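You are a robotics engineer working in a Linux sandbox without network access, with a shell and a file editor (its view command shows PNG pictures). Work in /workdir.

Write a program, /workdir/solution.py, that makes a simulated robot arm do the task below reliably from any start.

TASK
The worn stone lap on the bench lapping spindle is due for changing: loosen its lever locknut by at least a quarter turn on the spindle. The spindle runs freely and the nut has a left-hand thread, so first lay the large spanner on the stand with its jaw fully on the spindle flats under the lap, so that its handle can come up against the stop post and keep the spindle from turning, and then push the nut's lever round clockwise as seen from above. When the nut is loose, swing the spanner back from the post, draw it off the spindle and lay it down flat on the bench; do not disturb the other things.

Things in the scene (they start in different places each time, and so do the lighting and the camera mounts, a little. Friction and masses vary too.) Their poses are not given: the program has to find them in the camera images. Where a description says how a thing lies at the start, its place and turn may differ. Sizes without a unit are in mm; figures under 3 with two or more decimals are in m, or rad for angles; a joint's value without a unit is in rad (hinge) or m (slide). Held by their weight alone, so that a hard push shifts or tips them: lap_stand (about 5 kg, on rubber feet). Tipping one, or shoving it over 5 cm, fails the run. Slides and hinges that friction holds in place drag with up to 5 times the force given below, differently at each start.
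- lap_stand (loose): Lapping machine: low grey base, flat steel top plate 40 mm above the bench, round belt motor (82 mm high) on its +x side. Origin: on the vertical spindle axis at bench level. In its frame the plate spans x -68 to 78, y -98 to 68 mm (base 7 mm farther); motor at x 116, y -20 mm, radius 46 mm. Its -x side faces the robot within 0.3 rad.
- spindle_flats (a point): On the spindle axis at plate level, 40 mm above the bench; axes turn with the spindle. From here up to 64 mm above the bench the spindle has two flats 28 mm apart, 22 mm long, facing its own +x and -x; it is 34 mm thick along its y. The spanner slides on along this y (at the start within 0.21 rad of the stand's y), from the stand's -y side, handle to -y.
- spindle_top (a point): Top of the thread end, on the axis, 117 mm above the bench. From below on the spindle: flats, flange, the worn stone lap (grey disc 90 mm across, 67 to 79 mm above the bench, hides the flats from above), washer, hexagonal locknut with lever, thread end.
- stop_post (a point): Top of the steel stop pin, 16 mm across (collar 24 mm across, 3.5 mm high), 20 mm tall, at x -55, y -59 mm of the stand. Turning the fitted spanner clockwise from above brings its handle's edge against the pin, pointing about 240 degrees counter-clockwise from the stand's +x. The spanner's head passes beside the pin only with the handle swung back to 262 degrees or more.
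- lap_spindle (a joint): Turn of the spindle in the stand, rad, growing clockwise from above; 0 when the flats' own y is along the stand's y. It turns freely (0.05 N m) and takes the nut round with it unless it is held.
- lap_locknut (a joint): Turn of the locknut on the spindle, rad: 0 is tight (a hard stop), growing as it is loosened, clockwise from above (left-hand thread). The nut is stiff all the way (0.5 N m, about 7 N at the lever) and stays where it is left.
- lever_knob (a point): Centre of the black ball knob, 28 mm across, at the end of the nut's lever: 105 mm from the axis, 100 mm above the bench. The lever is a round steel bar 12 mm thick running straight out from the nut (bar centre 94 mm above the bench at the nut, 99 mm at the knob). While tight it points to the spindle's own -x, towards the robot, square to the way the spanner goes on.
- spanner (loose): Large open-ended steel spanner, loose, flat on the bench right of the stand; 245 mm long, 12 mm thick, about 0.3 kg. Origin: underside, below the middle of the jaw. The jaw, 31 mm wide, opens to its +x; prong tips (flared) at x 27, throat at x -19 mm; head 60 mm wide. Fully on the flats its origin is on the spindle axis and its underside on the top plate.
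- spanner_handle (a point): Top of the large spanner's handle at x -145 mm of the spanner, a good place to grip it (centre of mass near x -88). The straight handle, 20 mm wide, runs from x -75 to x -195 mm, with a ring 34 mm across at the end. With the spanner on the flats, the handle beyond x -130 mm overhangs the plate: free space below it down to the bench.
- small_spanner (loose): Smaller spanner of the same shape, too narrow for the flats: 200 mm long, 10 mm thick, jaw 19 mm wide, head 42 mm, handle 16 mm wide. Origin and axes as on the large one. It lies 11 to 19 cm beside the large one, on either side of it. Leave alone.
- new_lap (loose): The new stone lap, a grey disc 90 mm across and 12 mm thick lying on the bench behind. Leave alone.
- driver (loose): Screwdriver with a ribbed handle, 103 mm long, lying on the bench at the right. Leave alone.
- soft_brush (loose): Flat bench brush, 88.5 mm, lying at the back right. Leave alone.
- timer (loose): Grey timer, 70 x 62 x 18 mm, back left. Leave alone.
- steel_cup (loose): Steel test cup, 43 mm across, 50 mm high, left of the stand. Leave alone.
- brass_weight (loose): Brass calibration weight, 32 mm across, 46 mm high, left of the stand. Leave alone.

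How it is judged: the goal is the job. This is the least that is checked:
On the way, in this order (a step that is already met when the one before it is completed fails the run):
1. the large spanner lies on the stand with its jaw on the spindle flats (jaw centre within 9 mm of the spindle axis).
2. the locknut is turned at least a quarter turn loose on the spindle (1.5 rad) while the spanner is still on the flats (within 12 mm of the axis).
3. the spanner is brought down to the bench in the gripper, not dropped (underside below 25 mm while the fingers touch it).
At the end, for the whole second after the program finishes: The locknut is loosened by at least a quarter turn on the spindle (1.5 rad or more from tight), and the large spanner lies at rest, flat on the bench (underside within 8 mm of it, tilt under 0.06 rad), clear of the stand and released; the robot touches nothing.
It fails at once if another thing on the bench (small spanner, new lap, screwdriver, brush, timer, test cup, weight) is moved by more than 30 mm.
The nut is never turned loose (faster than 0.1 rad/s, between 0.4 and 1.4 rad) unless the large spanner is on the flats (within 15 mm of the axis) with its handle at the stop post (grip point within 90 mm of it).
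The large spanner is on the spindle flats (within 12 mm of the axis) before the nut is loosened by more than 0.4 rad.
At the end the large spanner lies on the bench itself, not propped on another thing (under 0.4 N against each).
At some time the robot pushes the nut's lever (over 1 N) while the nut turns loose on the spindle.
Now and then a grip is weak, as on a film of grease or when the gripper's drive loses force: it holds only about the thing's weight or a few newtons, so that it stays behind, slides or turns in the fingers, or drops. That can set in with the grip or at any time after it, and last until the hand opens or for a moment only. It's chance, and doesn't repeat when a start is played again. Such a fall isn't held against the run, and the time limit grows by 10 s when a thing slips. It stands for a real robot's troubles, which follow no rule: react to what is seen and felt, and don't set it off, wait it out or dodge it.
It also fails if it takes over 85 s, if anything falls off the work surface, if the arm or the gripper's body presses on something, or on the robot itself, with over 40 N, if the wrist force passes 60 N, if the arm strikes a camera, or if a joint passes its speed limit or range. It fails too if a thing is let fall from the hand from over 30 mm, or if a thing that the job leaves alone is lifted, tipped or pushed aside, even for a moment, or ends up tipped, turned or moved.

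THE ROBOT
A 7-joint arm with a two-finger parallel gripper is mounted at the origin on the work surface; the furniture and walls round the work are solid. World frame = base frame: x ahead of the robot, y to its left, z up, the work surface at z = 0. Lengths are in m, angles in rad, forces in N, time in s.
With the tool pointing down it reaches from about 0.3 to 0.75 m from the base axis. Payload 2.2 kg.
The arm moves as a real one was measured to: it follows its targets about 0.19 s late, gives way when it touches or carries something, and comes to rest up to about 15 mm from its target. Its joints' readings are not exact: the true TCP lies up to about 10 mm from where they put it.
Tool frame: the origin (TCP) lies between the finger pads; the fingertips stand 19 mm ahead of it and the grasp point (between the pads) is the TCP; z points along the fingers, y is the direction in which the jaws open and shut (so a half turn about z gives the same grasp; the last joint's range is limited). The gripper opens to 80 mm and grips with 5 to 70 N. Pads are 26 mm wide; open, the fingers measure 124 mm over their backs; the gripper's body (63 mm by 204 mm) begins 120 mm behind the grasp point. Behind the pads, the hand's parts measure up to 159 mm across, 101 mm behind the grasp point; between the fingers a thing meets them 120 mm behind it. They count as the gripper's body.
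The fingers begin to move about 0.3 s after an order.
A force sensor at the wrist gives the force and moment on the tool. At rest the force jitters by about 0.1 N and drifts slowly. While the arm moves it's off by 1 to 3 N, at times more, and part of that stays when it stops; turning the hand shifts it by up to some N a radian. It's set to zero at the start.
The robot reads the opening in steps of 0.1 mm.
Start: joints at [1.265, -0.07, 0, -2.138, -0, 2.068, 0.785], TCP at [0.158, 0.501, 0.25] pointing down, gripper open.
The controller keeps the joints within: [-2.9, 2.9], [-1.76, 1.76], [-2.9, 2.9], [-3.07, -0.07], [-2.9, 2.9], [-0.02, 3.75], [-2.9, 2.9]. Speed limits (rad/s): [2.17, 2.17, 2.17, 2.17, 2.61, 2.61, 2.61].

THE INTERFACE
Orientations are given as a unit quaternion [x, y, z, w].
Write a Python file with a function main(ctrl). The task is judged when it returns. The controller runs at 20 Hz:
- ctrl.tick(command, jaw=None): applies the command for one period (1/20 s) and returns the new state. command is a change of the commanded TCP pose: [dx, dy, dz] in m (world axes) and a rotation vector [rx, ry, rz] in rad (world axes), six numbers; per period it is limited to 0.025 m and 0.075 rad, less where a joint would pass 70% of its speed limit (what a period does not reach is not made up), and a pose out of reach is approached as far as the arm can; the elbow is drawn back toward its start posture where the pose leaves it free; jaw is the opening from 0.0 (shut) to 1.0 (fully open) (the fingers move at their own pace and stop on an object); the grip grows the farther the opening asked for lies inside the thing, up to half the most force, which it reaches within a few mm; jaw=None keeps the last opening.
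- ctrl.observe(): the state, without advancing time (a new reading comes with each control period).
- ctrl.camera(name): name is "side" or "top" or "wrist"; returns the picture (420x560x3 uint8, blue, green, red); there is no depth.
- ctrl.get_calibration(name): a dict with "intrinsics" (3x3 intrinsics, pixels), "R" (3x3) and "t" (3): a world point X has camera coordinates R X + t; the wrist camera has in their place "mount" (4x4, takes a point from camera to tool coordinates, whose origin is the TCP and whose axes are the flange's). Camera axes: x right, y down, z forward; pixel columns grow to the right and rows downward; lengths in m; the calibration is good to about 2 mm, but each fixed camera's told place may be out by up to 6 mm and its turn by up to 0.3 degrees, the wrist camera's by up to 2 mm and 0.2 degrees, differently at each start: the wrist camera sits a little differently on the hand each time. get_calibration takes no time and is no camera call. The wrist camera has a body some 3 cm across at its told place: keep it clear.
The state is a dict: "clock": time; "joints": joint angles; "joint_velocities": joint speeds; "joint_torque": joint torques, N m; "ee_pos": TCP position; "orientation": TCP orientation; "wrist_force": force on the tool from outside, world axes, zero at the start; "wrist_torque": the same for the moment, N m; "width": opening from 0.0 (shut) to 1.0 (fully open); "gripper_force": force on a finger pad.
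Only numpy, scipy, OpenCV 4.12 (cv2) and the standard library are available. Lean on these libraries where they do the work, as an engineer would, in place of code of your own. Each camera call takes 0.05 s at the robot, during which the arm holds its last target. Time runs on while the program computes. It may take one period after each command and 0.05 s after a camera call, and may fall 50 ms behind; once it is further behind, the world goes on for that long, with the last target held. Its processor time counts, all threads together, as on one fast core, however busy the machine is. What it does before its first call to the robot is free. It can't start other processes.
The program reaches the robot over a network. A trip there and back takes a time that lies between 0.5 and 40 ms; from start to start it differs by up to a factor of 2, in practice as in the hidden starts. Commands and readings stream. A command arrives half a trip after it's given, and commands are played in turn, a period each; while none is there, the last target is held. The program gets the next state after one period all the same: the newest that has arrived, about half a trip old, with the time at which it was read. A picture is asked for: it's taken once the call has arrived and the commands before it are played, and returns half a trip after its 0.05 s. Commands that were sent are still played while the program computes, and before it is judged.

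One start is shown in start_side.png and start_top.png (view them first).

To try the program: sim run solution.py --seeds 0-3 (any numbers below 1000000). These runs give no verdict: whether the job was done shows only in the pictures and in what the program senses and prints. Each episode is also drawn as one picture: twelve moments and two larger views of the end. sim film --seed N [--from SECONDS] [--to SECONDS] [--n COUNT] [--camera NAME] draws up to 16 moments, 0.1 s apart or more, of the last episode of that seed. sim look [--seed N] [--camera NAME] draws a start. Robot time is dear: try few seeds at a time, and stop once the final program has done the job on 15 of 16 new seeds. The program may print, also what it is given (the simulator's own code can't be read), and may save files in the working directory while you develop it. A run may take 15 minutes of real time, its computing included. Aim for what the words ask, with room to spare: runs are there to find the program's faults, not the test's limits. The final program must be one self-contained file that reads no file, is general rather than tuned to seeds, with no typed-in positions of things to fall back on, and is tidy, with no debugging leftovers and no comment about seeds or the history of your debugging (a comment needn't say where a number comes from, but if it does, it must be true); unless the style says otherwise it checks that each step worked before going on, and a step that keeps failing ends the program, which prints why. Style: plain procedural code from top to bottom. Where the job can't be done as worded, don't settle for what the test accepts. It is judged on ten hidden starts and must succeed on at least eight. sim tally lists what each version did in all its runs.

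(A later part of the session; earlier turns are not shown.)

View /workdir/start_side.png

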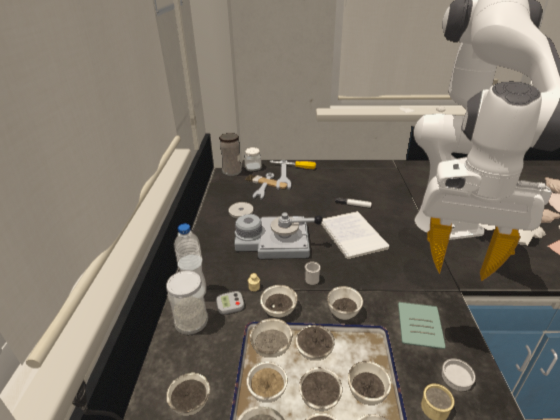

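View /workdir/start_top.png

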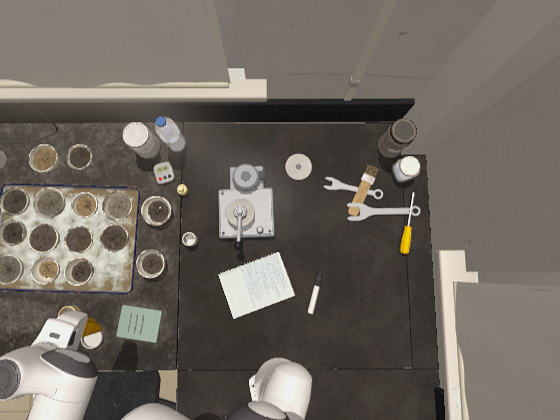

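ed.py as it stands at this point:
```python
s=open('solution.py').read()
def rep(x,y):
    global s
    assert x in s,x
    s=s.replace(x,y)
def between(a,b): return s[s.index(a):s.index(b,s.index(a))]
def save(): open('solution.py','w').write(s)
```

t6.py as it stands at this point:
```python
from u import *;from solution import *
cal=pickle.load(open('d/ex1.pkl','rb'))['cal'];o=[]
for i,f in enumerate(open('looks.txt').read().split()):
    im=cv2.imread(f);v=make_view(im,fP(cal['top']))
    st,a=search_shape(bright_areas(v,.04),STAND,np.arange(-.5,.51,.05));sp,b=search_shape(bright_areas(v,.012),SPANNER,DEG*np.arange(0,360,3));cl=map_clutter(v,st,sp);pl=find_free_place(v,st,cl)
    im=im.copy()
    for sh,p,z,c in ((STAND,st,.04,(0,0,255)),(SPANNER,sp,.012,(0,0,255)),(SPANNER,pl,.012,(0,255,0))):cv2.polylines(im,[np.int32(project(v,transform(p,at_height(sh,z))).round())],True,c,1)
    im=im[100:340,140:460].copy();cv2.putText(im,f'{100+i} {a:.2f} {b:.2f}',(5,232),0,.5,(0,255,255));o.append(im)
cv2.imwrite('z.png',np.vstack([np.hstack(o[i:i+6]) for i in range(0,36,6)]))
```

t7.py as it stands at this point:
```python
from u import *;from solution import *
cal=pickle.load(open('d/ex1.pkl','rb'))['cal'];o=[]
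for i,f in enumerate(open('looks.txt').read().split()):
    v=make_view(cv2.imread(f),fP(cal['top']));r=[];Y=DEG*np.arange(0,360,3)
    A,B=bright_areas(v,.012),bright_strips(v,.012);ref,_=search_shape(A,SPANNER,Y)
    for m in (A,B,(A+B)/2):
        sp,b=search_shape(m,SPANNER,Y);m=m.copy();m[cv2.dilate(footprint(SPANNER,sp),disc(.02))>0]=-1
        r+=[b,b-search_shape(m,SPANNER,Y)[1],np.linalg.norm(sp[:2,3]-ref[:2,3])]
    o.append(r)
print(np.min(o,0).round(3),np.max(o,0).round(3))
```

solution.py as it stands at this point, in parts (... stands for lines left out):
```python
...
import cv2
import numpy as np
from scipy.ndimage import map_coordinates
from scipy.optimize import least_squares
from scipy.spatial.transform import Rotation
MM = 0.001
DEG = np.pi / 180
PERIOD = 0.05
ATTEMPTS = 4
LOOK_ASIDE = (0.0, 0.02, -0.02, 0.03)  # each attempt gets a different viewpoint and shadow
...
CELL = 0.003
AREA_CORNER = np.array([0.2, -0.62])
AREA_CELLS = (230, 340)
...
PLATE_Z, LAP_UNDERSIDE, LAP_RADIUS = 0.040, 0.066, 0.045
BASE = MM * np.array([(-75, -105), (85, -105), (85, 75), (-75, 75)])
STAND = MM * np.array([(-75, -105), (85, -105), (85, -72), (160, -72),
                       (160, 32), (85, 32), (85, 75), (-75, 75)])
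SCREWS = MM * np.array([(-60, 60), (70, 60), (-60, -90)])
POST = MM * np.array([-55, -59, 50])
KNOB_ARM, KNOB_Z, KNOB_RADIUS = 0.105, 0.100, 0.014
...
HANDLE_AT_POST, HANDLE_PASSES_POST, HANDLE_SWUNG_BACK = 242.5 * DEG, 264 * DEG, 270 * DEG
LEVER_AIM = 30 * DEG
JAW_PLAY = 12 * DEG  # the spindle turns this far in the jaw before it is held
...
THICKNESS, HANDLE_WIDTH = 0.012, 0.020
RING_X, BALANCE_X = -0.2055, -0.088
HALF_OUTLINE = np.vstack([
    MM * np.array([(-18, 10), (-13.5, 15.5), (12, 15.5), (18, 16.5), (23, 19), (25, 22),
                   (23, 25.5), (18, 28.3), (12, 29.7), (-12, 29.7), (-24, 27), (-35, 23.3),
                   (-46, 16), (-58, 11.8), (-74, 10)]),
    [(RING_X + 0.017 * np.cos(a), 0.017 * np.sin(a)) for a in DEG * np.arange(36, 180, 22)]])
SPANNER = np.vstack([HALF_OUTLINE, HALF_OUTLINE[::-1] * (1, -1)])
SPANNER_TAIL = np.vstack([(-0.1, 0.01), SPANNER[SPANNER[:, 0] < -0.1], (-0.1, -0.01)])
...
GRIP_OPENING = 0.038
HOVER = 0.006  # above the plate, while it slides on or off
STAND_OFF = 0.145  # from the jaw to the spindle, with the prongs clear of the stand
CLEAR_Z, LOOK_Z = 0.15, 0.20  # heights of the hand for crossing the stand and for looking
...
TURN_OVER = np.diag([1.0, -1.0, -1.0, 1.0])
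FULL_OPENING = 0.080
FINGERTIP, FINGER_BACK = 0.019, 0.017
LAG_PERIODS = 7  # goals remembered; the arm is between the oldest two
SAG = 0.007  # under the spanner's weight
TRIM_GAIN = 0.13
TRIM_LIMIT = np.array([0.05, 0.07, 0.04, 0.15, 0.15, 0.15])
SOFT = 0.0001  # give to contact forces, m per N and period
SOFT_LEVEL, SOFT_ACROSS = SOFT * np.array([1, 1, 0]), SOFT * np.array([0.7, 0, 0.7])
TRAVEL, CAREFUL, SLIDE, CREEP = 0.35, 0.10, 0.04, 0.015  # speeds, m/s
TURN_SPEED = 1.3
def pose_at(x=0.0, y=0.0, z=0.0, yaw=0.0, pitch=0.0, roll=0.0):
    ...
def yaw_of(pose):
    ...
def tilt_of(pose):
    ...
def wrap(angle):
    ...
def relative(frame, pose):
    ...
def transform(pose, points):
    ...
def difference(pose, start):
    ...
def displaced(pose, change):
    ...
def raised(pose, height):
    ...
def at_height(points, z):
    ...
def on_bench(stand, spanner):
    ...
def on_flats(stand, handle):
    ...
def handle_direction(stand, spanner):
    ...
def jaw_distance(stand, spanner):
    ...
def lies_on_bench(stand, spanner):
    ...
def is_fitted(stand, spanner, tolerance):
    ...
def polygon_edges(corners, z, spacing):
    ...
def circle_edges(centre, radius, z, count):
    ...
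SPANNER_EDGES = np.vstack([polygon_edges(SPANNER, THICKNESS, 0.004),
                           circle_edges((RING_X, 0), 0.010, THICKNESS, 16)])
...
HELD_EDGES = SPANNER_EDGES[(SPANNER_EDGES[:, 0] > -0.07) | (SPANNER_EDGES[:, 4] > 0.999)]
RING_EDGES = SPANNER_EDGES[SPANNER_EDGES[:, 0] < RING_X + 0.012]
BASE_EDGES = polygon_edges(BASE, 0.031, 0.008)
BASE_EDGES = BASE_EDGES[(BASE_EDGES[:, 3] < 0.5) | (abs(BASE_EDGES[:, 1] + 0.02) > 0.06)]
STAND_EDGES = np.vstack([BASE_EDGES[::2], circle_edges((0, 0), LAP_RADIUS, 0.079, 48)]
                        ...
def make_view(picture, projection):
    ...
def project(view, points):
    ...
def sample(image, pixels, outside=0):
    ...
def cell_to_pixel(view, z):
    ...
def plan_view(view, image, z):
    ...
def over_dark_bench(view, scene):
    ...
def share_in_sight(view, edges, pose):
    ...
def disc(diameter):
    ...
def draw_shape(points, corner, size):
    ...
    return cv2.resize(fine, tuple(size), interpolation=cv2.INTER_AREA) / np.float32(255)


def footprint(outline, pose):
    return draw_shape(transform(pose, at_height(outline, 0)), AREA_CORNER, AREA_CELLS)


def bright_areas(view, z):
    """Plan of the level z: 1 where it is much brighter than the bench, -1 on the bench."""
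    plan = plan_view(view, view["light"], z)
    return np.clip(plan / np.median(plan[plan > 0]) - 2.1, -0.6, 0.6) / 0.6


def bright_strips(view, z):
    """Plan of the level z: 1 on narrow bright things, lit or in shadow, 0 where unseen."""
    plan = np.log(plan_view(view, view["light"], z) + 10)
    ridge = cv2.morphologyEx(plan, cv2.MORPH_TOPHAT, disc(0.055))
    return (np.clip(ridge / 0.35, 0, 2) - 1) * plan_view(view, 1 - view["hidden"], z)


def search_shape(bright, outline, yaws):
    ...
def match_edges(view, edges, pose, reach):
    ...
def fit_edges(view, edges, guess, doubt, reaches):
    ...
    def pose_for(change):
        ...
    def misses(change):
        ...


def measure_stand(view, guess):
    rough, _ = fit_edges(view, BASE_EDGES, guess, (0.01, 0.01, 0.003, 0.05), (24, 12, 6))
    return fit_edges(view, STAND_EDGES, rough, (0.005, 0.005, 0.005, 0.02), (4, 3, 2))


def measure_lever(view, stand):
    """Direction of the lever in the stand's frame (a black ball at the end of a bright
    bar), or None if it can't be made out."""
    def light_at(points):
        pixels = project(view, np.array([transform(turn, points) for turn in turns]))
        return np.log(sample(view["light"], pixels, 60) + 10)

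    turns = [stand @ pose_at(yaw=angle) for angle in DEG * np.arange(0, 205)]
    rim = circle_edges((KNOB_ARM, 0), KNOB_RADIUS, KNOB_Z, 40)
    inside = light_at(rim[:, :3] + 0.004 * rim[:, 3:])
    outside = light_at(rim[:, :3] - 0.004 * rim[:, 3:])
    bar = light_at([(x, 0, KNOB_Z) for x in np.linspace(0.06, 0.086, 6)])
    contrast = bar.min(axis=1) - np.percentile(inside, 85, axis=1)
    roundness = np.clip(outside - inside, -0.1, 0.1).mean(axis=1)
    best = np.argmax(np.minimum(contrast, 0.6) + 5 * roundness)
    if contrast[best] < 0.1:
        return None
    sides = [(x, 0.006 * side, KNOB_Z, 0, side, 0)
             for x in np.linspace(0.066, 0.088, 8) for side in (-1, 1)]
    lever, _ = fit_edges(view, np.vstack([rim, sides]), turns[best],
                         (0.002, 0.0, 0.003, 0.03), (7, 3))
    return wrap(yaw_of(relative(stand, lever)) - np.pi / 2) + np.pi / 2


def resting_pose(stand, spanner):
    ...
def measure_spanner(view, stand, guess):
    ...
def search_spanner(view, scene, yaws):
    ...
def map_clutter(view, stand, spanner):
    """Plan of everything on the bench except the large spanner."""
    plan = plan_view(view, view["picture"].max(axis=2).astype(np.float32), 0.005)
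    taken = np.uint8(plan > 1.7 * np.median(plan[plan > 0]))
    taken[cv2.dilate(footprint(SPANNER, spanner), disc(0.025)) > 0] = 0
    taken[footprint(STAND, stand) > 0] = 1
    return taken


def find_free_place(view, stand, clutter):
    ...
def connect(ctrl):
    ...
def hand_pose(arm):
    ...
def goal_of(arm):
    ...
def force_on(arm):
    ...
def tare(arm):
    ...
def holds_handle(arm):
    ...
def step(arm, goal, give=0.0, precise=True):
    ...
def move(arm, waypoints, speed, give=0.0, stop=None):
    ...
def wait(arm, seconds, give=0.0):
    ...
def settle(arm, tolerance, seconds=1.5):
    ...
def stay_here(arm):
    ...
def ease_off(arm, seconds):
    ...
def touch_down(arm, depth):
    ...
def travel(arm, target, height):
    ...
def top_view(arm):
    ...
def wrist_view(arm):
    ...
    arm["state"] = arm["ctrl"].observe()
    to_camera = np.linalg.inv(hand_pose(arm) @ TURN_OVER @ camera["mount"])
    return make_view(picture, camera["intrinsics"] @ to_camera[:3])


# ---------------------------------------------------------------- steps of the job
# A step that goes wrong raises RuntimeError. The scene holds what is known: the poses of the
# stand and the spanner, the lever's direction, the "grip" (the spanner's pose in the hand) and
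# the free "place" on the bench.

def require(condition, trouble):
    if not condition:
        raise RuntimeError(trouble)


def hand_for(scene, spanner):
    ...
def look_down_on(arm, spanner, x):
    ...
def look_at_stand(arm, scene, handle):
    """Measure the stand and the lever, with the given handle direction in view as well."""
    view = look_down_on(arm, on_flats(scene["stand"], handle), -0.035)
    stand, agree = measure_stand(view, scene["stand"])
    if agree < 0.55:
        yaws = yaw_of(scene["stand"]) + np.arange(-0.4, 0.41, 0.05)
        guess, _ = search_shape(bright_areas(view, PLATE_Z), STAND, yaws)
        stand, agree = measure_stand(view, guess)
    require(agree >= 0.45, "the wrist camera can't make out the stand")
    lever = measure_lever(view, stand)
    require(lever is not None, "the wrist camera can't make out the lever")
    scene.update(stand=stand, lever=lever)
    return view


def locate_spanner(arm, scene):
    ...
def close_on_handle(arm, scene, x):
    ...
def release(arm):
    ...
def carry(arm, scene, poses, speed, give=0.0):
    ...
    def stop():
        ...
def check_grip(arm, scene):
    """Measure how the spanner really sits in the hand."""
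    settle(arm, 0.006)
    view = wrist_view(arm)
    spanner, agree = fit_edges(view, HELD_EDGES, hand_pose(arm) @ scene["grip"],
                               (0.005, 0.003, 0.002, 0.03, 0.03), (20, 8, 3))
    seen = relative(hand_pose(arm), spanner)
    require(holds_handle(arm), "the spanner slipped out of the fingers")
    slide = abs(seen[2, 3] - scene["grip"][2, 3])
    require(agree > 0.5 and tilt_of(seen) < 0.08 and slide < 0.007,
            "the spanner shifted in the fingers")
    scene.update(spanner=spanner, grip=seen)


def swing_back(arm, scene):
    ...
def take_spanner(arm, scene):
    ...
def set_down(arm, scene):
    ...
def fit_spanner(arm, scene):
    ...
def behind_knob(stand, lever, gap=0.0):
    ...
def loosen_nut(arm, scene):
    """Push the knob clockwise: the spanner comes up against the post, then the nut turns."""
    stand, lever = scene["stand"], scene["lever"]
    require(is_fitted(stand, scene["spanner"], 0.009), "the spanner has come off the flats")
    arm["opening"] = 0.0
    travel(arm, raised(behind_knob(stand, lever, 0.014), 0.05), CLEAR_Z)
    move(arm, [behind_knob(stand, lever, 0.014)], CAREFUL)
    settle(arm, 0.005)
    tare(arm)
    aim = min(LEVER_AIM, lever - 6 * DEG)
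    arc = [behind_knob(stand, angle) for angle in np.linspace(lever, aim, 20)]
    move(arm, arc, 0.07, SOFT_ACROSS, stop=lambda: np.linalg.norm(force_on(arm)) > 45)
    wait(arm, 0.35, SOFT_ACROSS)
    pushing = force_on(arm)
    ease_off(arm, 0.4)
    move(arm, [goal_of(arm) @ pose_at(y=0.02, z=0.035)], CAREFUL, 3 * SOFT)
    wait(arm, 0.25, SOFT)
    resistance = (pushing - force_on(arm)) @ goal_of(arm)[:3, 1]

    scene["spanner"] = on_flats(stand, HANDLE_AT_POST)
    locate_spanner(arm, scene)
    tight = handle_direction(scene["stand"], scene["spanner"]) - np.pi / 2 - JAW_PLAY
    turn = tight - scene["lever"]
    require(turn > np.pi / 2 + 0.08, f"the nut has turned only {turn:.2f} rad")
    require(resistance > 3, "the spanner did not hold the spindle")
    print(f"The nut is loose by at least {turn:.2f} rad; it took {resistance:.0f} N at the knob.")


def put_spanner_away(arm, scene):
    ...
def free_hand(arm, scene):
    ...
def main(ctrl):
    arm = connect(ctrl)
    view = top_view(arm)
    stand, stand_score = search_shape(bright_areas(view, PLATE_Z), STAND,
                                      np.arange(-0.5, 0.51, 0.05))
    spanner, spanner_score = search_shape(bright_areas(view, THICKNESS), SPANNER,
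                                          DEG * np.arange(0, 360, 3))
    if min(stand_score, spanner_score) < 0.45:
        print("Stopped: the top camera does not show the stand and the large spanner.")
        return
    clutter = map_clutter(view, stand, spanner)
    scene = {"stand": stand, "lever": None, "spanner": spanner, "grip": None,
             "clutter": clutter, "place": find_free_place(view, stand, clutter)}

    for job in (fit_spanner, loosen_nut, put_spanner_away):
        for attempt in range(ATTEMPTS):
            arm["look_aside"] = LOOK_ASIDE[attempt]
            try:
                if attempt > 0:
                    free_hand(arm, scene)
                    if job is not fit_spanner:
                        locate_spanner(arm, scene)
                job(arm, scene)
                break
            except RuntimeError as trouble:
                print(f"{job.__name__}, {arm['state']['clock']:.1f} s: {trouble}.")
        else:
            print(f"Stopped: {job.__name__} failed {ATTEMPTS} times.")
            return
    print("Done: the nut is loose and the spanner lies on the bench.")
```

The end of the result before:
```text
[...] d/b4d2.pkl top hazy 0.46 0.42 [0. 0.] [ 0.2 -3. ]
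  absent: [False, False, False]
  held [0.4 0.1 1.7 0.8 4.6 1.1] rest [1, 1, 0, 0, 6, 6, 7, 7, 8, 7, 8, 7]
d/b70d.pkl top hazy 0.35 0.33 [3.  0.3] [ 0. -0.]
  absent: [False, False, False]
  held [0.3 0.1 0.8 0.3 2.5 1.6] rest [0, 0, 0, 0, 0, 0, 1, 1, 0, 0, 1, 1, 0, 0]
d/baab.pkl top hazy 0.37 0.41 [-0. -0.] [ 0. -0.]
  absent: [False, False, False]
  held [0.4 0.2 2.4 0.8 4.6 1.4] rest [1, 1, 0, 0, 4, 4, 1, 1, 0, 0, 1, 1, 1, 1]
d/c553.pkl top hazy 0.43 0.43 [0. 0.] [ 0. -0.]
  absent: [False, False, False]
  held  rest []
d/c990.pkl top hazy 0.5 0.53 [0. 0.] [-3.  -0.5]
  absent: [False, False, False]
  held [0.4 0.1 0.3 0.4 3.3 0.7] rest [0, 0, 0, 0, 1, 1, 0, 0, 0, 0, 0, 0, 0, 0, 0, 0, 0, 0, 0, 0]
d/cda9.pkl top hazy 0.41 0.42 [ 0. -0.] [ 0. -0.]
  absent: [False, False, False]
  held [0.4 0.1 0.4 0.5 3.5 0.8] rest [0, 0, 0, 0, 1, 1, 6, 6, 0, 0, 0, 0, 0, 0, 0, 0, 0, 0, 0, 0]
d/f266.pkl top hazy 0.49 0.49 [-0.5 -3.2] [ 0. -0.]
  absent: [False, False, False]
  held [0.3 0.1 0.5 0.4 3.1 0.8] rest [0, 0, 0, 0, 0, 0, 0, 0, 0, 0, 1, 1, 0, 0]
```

```bash
cd /workdir; python3 - <<'E'
from ed import *
rep("(0.005, 0.003, 0.002, 0.03, 0.03), (20, 8, 3)","(0.005, 0.003, 0.003, 0.03), (20, 8, 3)")
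rep('''    require(agree > 0.5 and tilt_of(seen) < 0.08 and slide < 0.007,
            "the spanner shifted in the fingers")''','''    require(agree > 0.55 and droop < 0.007, "the spanner shifted in the fingers")''')
rep("slide = abs(","droop = abs(")
rep(between("def bright_areas","def bright_strips"),'''def brightness(plan):
    """The plan scaled so that the bench is 0 and the brightest things are 1."""
    bench, brightest = np.percentile(plan[plan > 0], (50, 97))
    return (plan - np.float32(bench)) / np.float32(brightest - bench)


def bright_areas(view, z):
    """Plan of the level z: 1 where it is much brighter than the bench, -1 on the bench."""
    return np.clip((brightness(plan_view(view, view["light"], z)) - 0.35) / 0.2, -1, 1)


''')
rep("np.uint8(plan > 1.7 * np.median(plan[plan > 0]))","np.uint8(brightness(plan) > 0.27)")
rep("def measure_lever(view, stand):","def measure_lever(view, stand, least):")
rep('''bar), or None if it can't be made out."""''','''bar), from the angle least upwards; None if it can't be made out."""''')
rep("DEG * np.arange(0, 205)","np.arange(least, 205 * DEG, DEG)")
rep("measure_lever(view, stand)\n",'measure_lever(view, stand, 0.0 if scene["pushed"] else 135 * DEG)\n')
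rep('''    aim = min(LEVER_AIM''','''    scene["pushed"] = True
    aim = min(LEVER_AIM''')
rep('"lever": None, "spanner"','"lever": None, "pushed": False, "spanner"')
rep('''# stand and the spanner, the lever's direction, the "grip" (the spanner's pose in the hand) and
# the free "place" on the bench.''','''# stand and the spanner, the lever's direction and whether it has been pushed, the "grip" (the
# spanner's pose in the hand), a plan of the other things and the free "place" on the bench.''')
save()
E
sed -i 's/(0.005, 0.003, 0.002, 0.03, 0.03)/(0.005, 0.003, 0.003, 0.03)/' t9.py; python3 t9.py | grep -v absent; sed -i 's/for m in (A,B,(A+B)\/2)/for m in (A,)/; s/^    o.append(r)/    M=bright_areas(v,.04);Z=np.arange(-.5,.51,.05);st,a=search_shape(M,STAND,Z);M[footprint(STAND,st)>0]=-1;o.append(r+[a,a-search_shape(M,STAND,Z)[1]])/' t7.py; python3 t7.py; python3 t6.py; awk 'length>100' solution.py
```

View /workdir/z.png

```text
d/055d.pkl top hazy 0.8 0.81 [0. 0.] [ 4.  -1.5]
  held [0.1 0.  0.3 0.2 1.5 0.6] rest [0, 0, 0, 0, 1, 1, 0, 0, 0, 0, 1, 1, 0, 0]
d/1cc7.pkl top hazy 0.84 0.72 [0. 0.] [ 0. -0.]
  held [0.1 0.1 0.4 0.  0.2 1.6] rest [0, 0, 0, 0, 0, 0, 0, 0, 0, 0, 0, 1, 0, 0]
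d/30eb.pkl top hazy 0.85 0.77 [0. 0.] [ 0. -0.]
  held [0.1 0.  0.7 0.1 0.4 1.7] rest [0, 0, 0, 0, 0, 0, 0, 0, 0, 0, 1, 1, 0, 0]
d/3bfc.pkl top hazy 0.87 0.71 [0. 0.] [ 0. -0.]
  held [0.1 0.  0.2 0.1 0.5 1.8] rest [0, 0, 0, 0, 0, 0, 0, 0, 0, 0, 1, 1, 0, 1, 0, 0]
d/a604.pkl top hazy 0.85 0.79 [-0. -0.] [0. 0.]
  held [0.2 0.1 0.6 0.2 1.3 1. ] rest [0, 0, 0, 0, 0, 0, 0, 0, 0, 0, 0, 0, 0, 0, 1, 0, 1, None, 0, 0, 0, 0]
d/b4d2.pkl top hazy 0.84 0.75 [0. 0.] [ 0. -0.]
  held [0.7 0.2 1.6 0.4 1.8 0.8] rest [1, 1, 0, 0, 6, 6, 7, 7, 8, 7, 8, 7]
d/b70d.pkl top hazy 0.83 0.8 [0. 0.] [ 0. -0.]
  held [0.  0.  0.5 0.  0.3 1.4] rest [0, 0, 0, 0, 0, 0, 1, 1, 0, 0, 1, 1, 0, 0]
d/baab.pkl top hazy 0.85 0.77 [-0. -0.] [ 0. -0.]
  held [0.6 0.3 4.1 0.2 1.  1.4] rest [1, 1, 0, 0, 4, 4, 1, 1, 0, 0, 1, 1, 1, 1]
d/c553.pkl top hazy 0.82 0.81 [ 0. -3.] [ 0. -0.]
  held  rest []
d/c990.pkl top hazy 0.85 0.72 [0. 0.] [ 0. -0.]
  held [0.1 0.  0.2 0.1 0.2 0.8] rest [0, 0, 0, 0, 1, 1, 0, 0, 0, 0, 0, 0, 0, 0, 0, 0, 0, 0, 0, 0]
d/cda9.pkl top hazy 0.85 0.77 [ 0. -0.] [ 0. -0.]
  held [0.1 0.  0.2 0.1 0.6 0.7] rest [0, 0, 0, 0, 1, 1, 6, 6, 0, 0, 0, 0, 0, 0, 0, 0, 0, 0, 0, 0]
d/f266.pkl top hazy 0.85 0.72 [0. 0.] [ 0. -0.]
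  held [0.1 0.1 0.5 0.1 0.4 0.9] rest [0, 0, 0, 0, 0, 0, 0, 0, 0, 0, 1, 1, 0, 0]
[0.694 0.122 0.    0.75  0.207] [0.836 0.301 0.    0.863 0.438]
```

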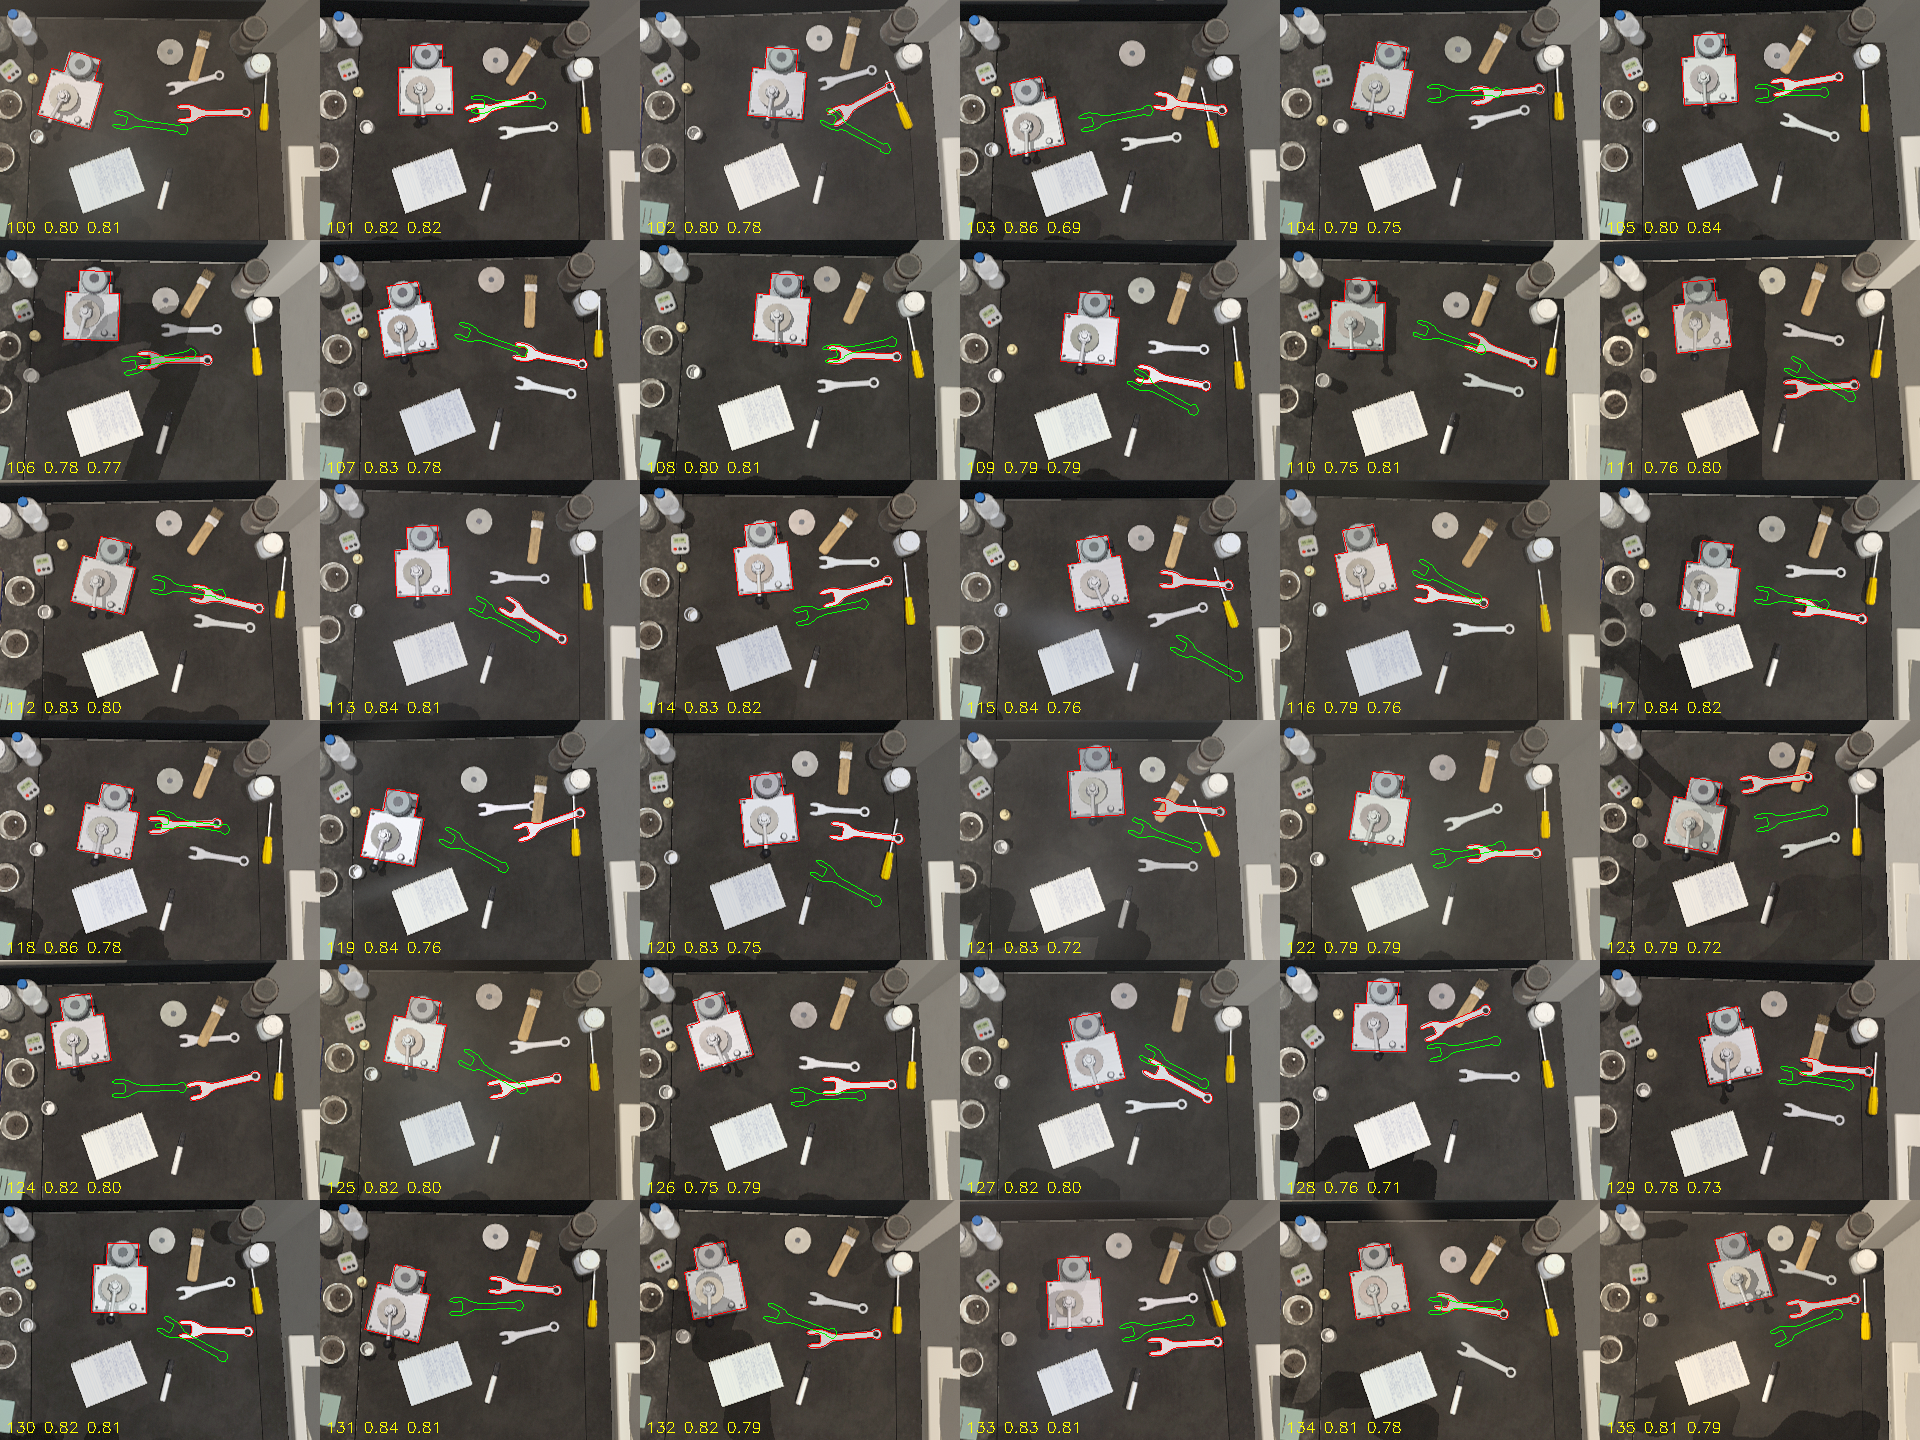

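```bash
cd /workdir; sim run solution.py --seeds 2000 | tee o.txt; grep -q Done o.txt && sim run solution.py --seeds 3000-3007 | grep -v printed
```

```text
seed 2000: ran (51.03 s, 0.29 s of it while the program computed)
  peaks (forces smoothed over 0.04 s; joint_speed as a share of its limit): {'wrist_N': 8.38, 'joint_speed': 0.49}
  printed:
    The nut is loose by at least 1.85 rad; it took 6 N at the knob.
    Done: the nut is loose and the spanner lies on the bench.
seed 2000 drawn, picture: /workdir/pics/film_27_2000.png
1 run
seed 3000: ran (58.9 s, 0.27 s of it while the program computed)
  peaks (forces smoothed over 0.04 s; joint_speed as a share of its limit): {'wrist_N': 13.04, 'joint_speed': 0.48}
    fit_spanner, 10.8 s: the spanner slipped out of the fingers.
    The nut is loose by at least 1.86 rad; it took 8 N at the knob.
    Done: the nut is loose and the spanner lies on the bench.
seed 3001: ran (52.78 s, 0.24 s of it while the program computed)
  peaks (forces smoothed over 0.04 s; joint_speed as a share of its limit): {'wrist_N': 13.48, 'joint_speed': 0.48}
    The nut is loose by at least 1.83 rad; it took 10 N at the knob.
    Done: the nut is loose and the spanner lies on the bench.
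seed 3002: ran (52.26 s, 0.23 s of it while the program computed)
  peaks (forces smoothed over 0.04 s; joint_speed as a share of its limit): {'wrist_N': 11.7, 'joint_speed': 0.48}
    The nut is loose by at least 1.82 rad; it took 9 N at the knob.
    Done: the nut is loose and the spanner lies on the bench.
seed 3003: ran (51.35 s, 0.19 s of it while the program computed)
  peaks (forces smoothed over 0.04 s; joint_speed as a share of its limit): {'wrist_N': 12.28, 'joint_speed': 0.48}
    The nut is loose by at least 1.97 rad; it took 9 N at the knob.
    Done: the nut is loose and the spanner lies on the bench.
seed 3004: ran (52.6 s, 0.23 s of it while the program computed)
  peaks (forces smoothed over 0.04 s; joint_speed as a share of its limit): {'wrist_N': 11.29, 'joint_speed': 0.49}
    The nut is loose by at least 1.78 rad; it took 9 N at the knob.
    Done: the nut is loose and the spanner lies on the bench.
seed 3005: ran (52.66 s, 0.32 s of it while the program computed)
  peaks (forces smoothed over 0.04 s; joint_speed as a share of its limit): {'wrist_N': 12.56, 'joint_speed': 0.55}
    The nut is loose by at least 1.83 rad; it took 9 N at the knob.
    Done: the nut is loose and the spanner lies on the bench.
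seed 3006: ran (53.99 s, 0.35 s of it while the program computed)
  peaks (forces smoothed over 0.04 s; joint_speed as a share of its limit): {'wrist_N': 13.57, 'joint_speed': 0.5}
    The nut is loose by at least 1.83 rad; it took 10 N at the knob.
    Done: the nut is loose and the spanner lies on the bench.
seed 3007: ran (52.75 s, 0.33 s of it while the program computed)
  peaks (forces smoothed over 0.04 s; joint_speed as a share of its limit): {'wrist_N': 11.67, 'joint_speed': 0.48}
    The nut is loose by at least 1.75 rad; it took 9 N at the knob.
    Done: the nut is loose and the spanner lies on the bench.
seed 3000 drawn, picture: /workdir/pics/film_35_3000.png
seed 3001 drawn, picture: /workdir/pics/film_35_3001.png
seed 3002 drawn, picture: /workdir/pics/film_35_3002.png
seed 3003 drawn, picture: /workdir/pics/film_35_3003.png
seed 3004 drawn, picture: /workdir/pics/film_35_3004.png
seed 3005 drawn, picture: /workdir/pics/film_35_3005.png
seed 3006 drawn, picture: /workdir/pics/film_35_3006.png
seed 3007 drawn, picture: /workdir/pics/film_35_3007.png
8 run
```

```bash
cd /workdir; sim run solution.py --seeds 3008-3015 | grep -v -e printed -e drawn; sim tally | tail -5; python3 -c "
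import cv2,numpy as np,glob
o=[cv2.imread(glob.glob(f'pics/film_*_{s}.png')[0])[675:] for s in range(3000,3016)]
o=[np.hstack([cv2.resize(a[:,:600],(300,225),interpolation=cv2.INTER_AREA),a[115:340,760:1080]]) for a in o];o+=[o[0]*0]*2
cv2.imwrite('z.png',np.vstack([np.hstack(o[i:i+3]) for i in range(0,18,3)]))"
```

View /workdir/z.png

```text
seed 3008: ran (52.32 s, 0.23 s of it while the program computed)
  peaks (forces smoothed over 0.04 s; joint_speed as a share of its limit): {'wrist_N': 12.35, 'joint_speed': 0.48}
    The nut is loose by at least 1.96 rad; it took 8 N at the knob.
    Done: the nut is loose and the spanner lies on the bench.
seed 3009: ran (51.77 s, 0.42 s of it while the program computed)
  peaks (forces smoothed over 0.04 s; joint_speed as a share of its limit): {'wrist_N': 10.02, 'joint_speed': 0.46}
    The nut is loose by at least 1.97 rad; it took 7 N at the knob.
    Done: the nut is loose and the spanner lies on the bench.
seed 3010: ran (62.02 s, 0.29 s of it while the program computed)
  peaks (forces smoothed over 0.04 s; joint_speed as a share of its limit): {'wrist_N': 11.47, 'joint_speed': 0.46}
    The nut is loose by at least 1.80 rad; it took 9 N at the knob.
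    put_spanner_away, 44.1 s: the spanner slipped out of the fingers.
    Done: the nut is loose and the spanner lies on the bench.
seed 3011: ran (51.72 s, 0.33 s of it while the program computed)
  peaks (forces smoothed over 0.04 s; joint_speed as a share of its limit): {'wrist_N': 11.62, 'joint_speed': 0.47}
    The nut is loose by at least 1.84 rad; it took 9 N at the knob.
    Done: the nut is loose and the spanner lies on the bench.
seed 3012: ran (52.28 s, 0.23 s of it while the program computed)
  peaks (forces smoothed over 0.04 s; joint_speed as a share of its limit): {'wrist_N': 10.7, 'joint_speed': 0.47}
    The nut is loose by at least 1.94 rad; it took 9 N at the knob.
    Done: the nut is loose and the spanner lies on the bench.
seed 3013: ran (73.08 s, 0.38 s of it while the program computed)
  peaks (forces smoothed over 0.04 s; joint_speed as a share of its limit): {'wrist_N': 9.83, 'joint_speed': 0.5}
    The nut is loose by at least 1.89 rad; it took 7 N at the knob.
    put_spanner_away, 44.7 s: the spanner slipped out of the fingers.
    put_spanner_away, 54.5 s: the spanner slipped out of the fingers.
    Done: the nut is loose and the spanner lies on the bench.
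seed 3014: ran (52.33 s, 0.28 s of it while the program computed)
  peaks (forces smoothed over 0.04 s; joint_speed as a share of its limit): {'wrist_N': 12.36, 'joint_speed': 0.48}
    The nut is loose by at least 1.85 rad; it took 10 N at the knob.
    Done: the nut is loose and the spanner lies on the bench.
seed 3015: ran (53.3 s, 0.31 s of it while the program computed)
  peaks (forces smoothed over 0.04 s; joint_speed as a share of its limit): {'wrist_N': 7.3, 'joint_speed': 0.48}
    The nut is loose by at least 1.98 rad; it took 4 N at the knob.
    Done: the nut is loose and the spanner lies on the bench.
8 run
version 7, dev.py: 2 runs, on seeds 102,128; peak wrist force 12 N, highest fall 0 mm, largest shift of a thing to be left alone 0 mm
version 8, devi.py: 1 runs, on seeds 114; peak wrist force 12 N, highest fall 3 mm, largest shift of a thing to be left alone 0 mm
version 9, solution.py: 8 runs, on seeds 2000-2007; peak wrist force 12 N, highest fall 0 mm, largest shift of a thing to be left alone 0 mm
version 10, dev.py: 1 runs, on seeds 2000; peak wrist force 2 N, highest fall 0 mm, largest shift of a thing to be left alone 0 mm
version 11, solution.py as it stands: 17 runs, on seeds 2000,3000-3015; peak wrist force 14 N, highest fall 0 mm, largest shift of a thing to be left alone 0 mm
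```

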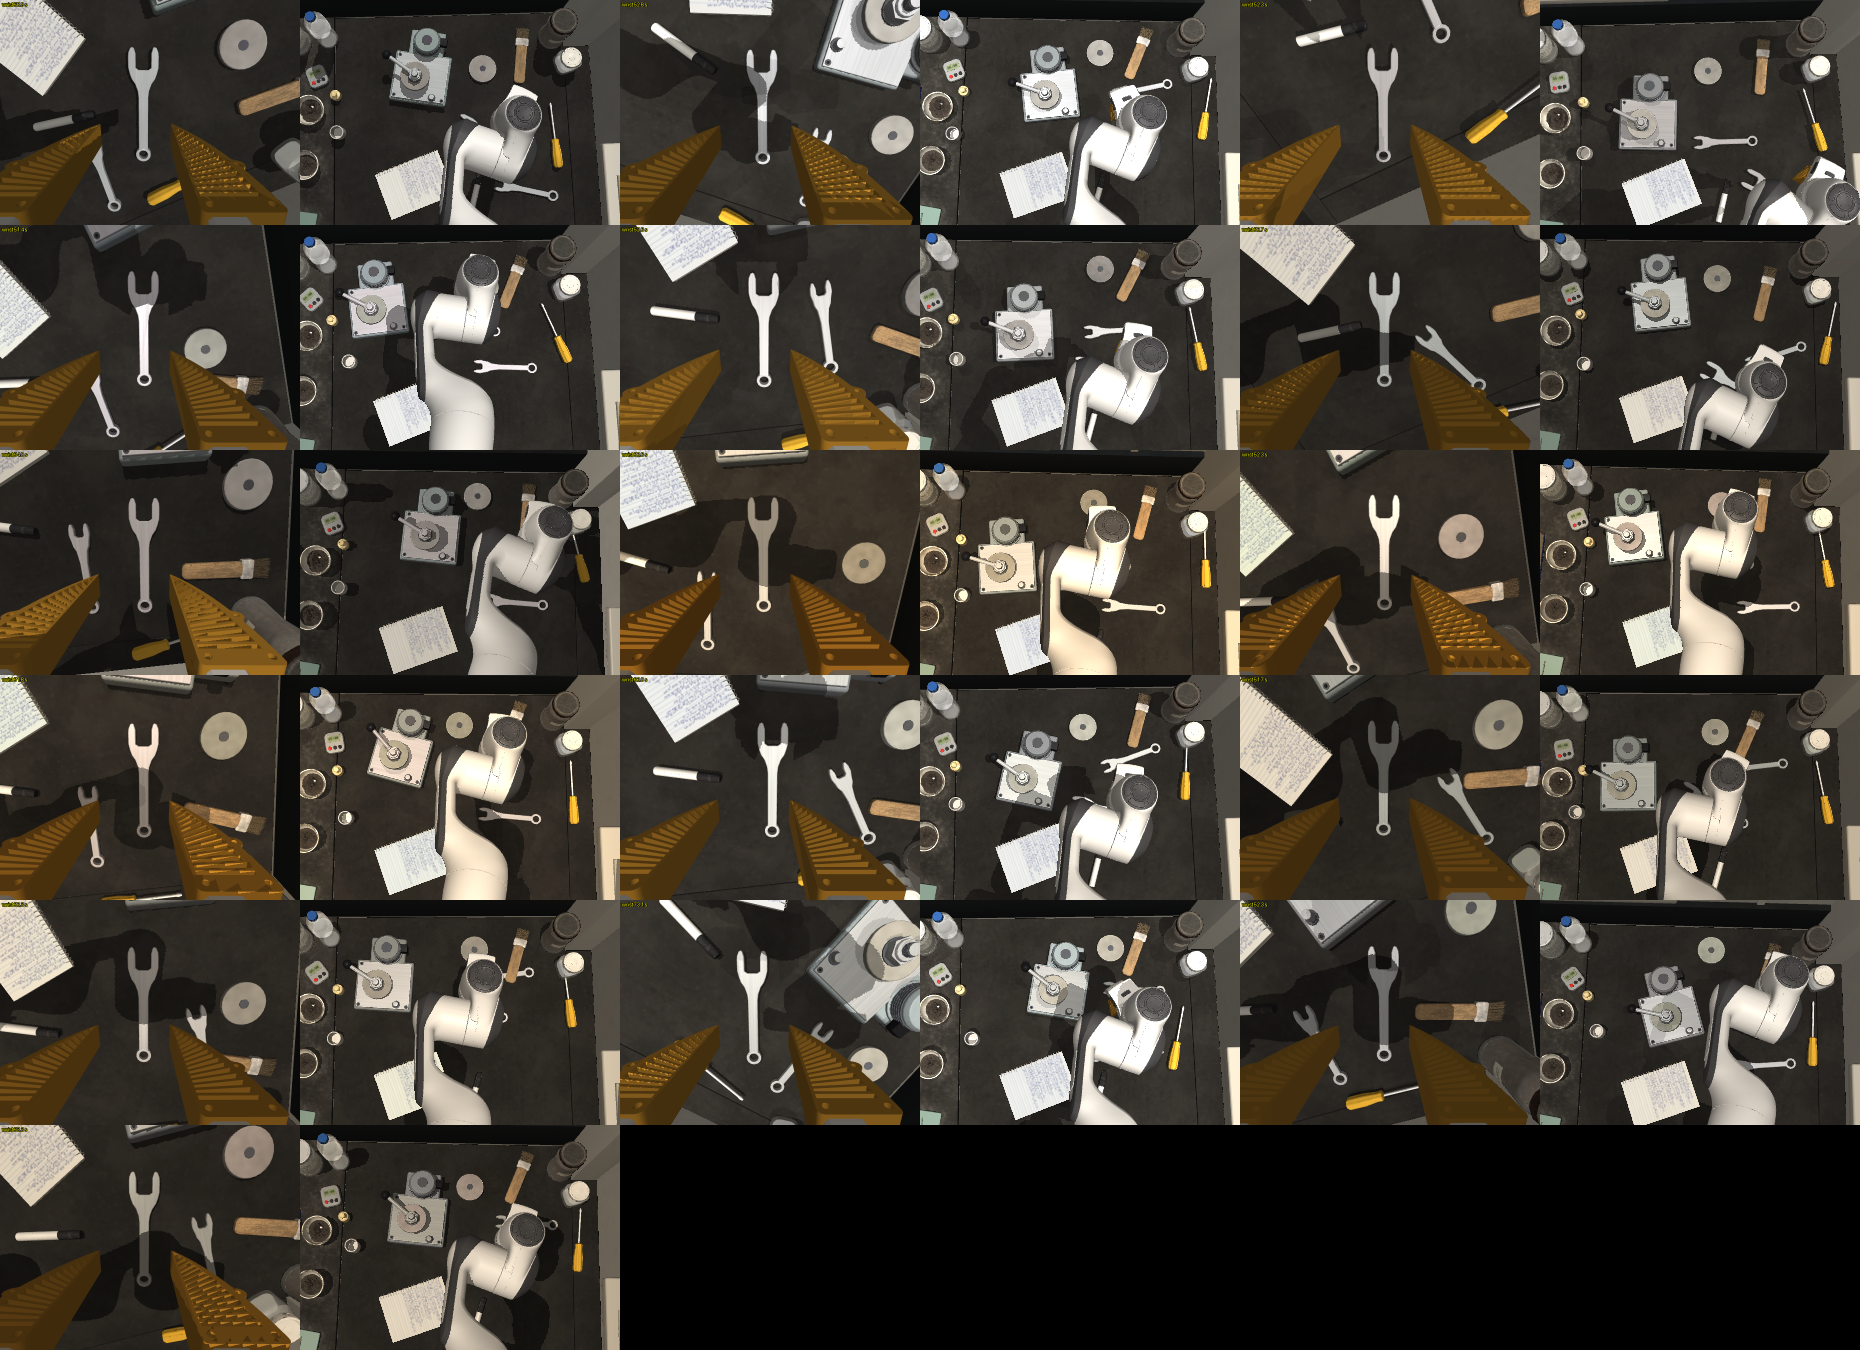

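```bash
cd /workdir; cp $(sim film --seed 3013 --from 43 --to 58 --n 16 --camera wrist | grep -o '/workdir.*png') z.png; sed -n 1,68p solution.py; grep -n -i -E "seed|pickle|open\(|imwrite" solution.py; for w in $(grep -oP '^(def )?\K[A-Za-z_]+(?=[ ,(])' solution.py | sort -u); do [ $(grep -cw $w solution.py) -lt 2 ] && echo once: $w; done
```

View /workdir/z.png

```text
"""Hold the lapping spindle with the large spanner, loosen its locknut, lay the spanner down.

Poses are 4x4 matrices in the world frame. The top camera finds things roughly; the wrist
camera measures them in the frame of the arm's own readings, so that their errors cancel.
"""
import cv2
import numpy as np
from scipy.ndimage import map_coordinates
from scipy.optimize import least_squares
from scipy.spatial.transform import Rotation

MM = 0.001
DEG = np.pi / 180
PERIOD = 0.05
ATTEMPTS = 4
LOOK_ASIDE = (0.0, 0.02, -0.02, 0.03)  # each attempt gets a different viewpoint and shadow

# Grid for plan views of the bench in front of the robot.
CELL = 0.003
AREA_CORNER = np.array([0.2, -0.62])
AREA_CELLS = (230, 340)

# The stand, in its own frame.
PLATE_Z, LAP_UNDERSIDE, LAP_RADIUS = 0.040, 0.066, 0.045
BASE = MM * np.array([(-75, -105), (85, -105), (85, 75), (-75, 75)])
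STAND = MM * np.array([(-75, -105), (85, -105), (85, -72), (160, -72),
                       (160, 32), (85, 32), (85, 75), (-75, 75)])
SCREWS = MM * np.array([(-60, 60), (70, 60), (-60, -90)])
POST = MM * np.array([-55, -59, 50])
KNOB_ARM, KNOB_Z, KNOB_RADIUS = 0.105, 0.100, 0.014

# Directions of the spanner's handle and of the lever, counter-clockwise from the stand's +x.
HANDLE_AT_POST, HANDLE_PASSES_POST, HANDLE_SWUNG_BACK = 242.5 * DEG, 264 * DEG, 270 * DEG
LEVER_AIM = 30 * DEG
JAW_PLAY = 12 * DEG  # the spindle turns this far in the jaw before it is held

# The large spanner, in its own frame; the outline runs counter-clockwise.
THICKNESS, HANDLE_WIDTH = 0.012, 0.020
RING_X, BALANCE_X = -0.2055, -0.088
HALF_OUTLINE = np.vstack([
    MM * np.array([(-18, 10), (-13.5, 15.5), (12, 15.5), (18, 16.5), (23, 19), (25, 22),
                   (23, 25.5), (18, 28.3), (12, 29.7), (-12, 29.7), (-24, 27), (-35, 23.3),
                   (-46, 16), (-58, 11.8), (-74, 10)]),
    [(RING_X + 0.017 * np.cos(a), 0.017 * np.sin(a)) for a in DEG * np.arange(36, 180, 22)]])
SPANNER = np.vstack([HALF_OUTLINE, HALF_OUTLINE[::-1] * (1, -1)])
SPANNER_TAIL = np.vstack([(-0.1, 0.01), SPANNER[SPANNER[:, 0] < -0.1], (-0.1, -0.01)])

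# Handling the spanner.
GRIP_OPENING = 0.038
HOVER = 0.006  # above the plate, while it slides on or off
STAND_OFF = 0.145  # from the jaw to the spindle, with the prongs clear of the stand
CLEAR_Z, LOOK_Z = 0.15, 0.20  # heights of the hand for crossing the stand and for looking

# The arm.
TURN_OVER = np.diag([1.0, -1.0, -1.0, 1.0])
FULL_OPENING = 0.080
FINGERTIP, FINGER_BACK = 0.019, 0.017
LAG_PERIODS = 7  # goals remembered; the arm is between the oldest two
SAG = 0.007  # under the spanner's weight
TRIM_GAIN = 0.13
TRIM_LIMIT = np.array([0.05, 0.07, 0.04, 0.15, 0.15, 0.15])
SOFT = 0.0001  # give to contact forces, m per N and period
SOFT_LEVEL, SOFT_ACROSS = SOFT * np.array([1, 1, 0]), SOFT * np.array([0.7, 0, 0.7])
TRAVEL, CAREFUL, SLIDE, CREEP = 0.35, 0.10, 0.04, 0.015  # speeds, m/s
TURN_SPEED = 1.3


# ---------------------------------------------------------------- geometry
once: Poses
once: main
```

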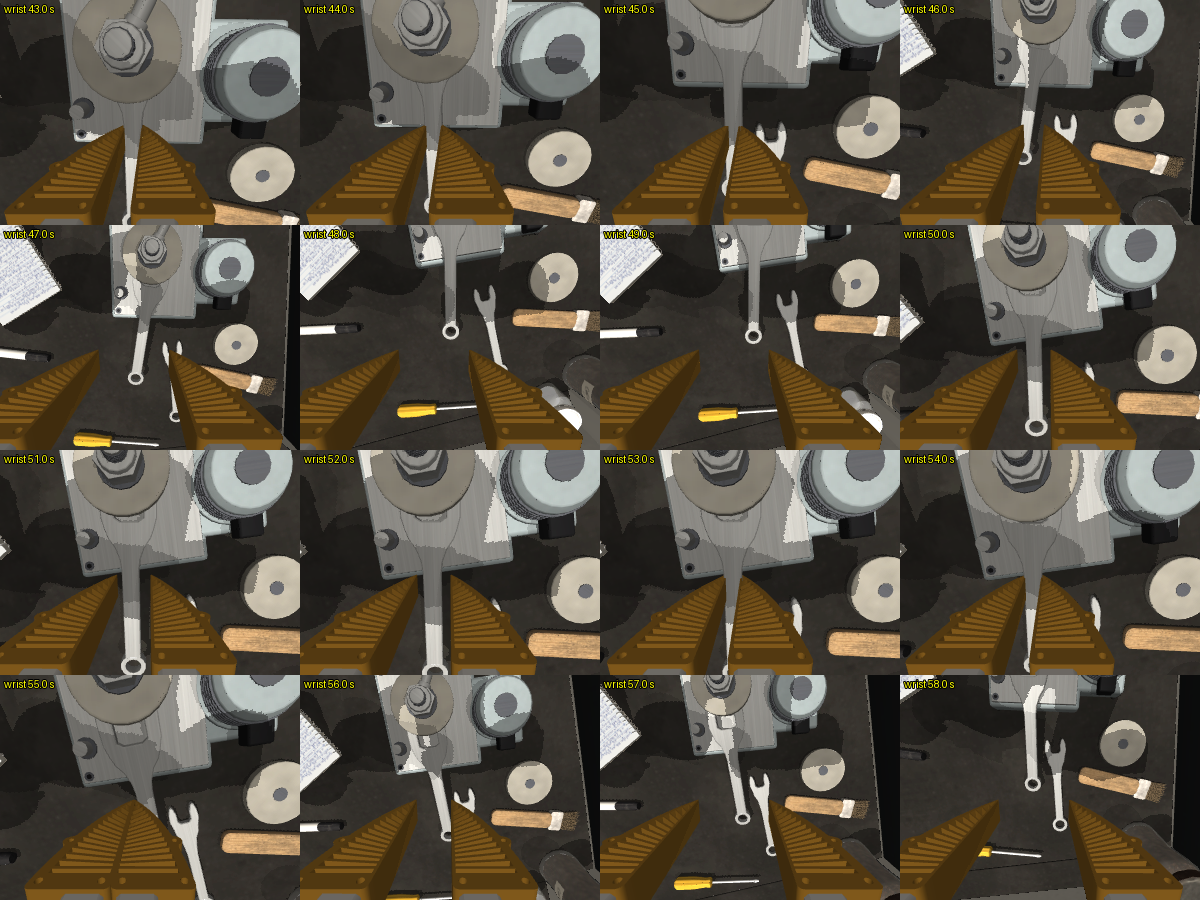

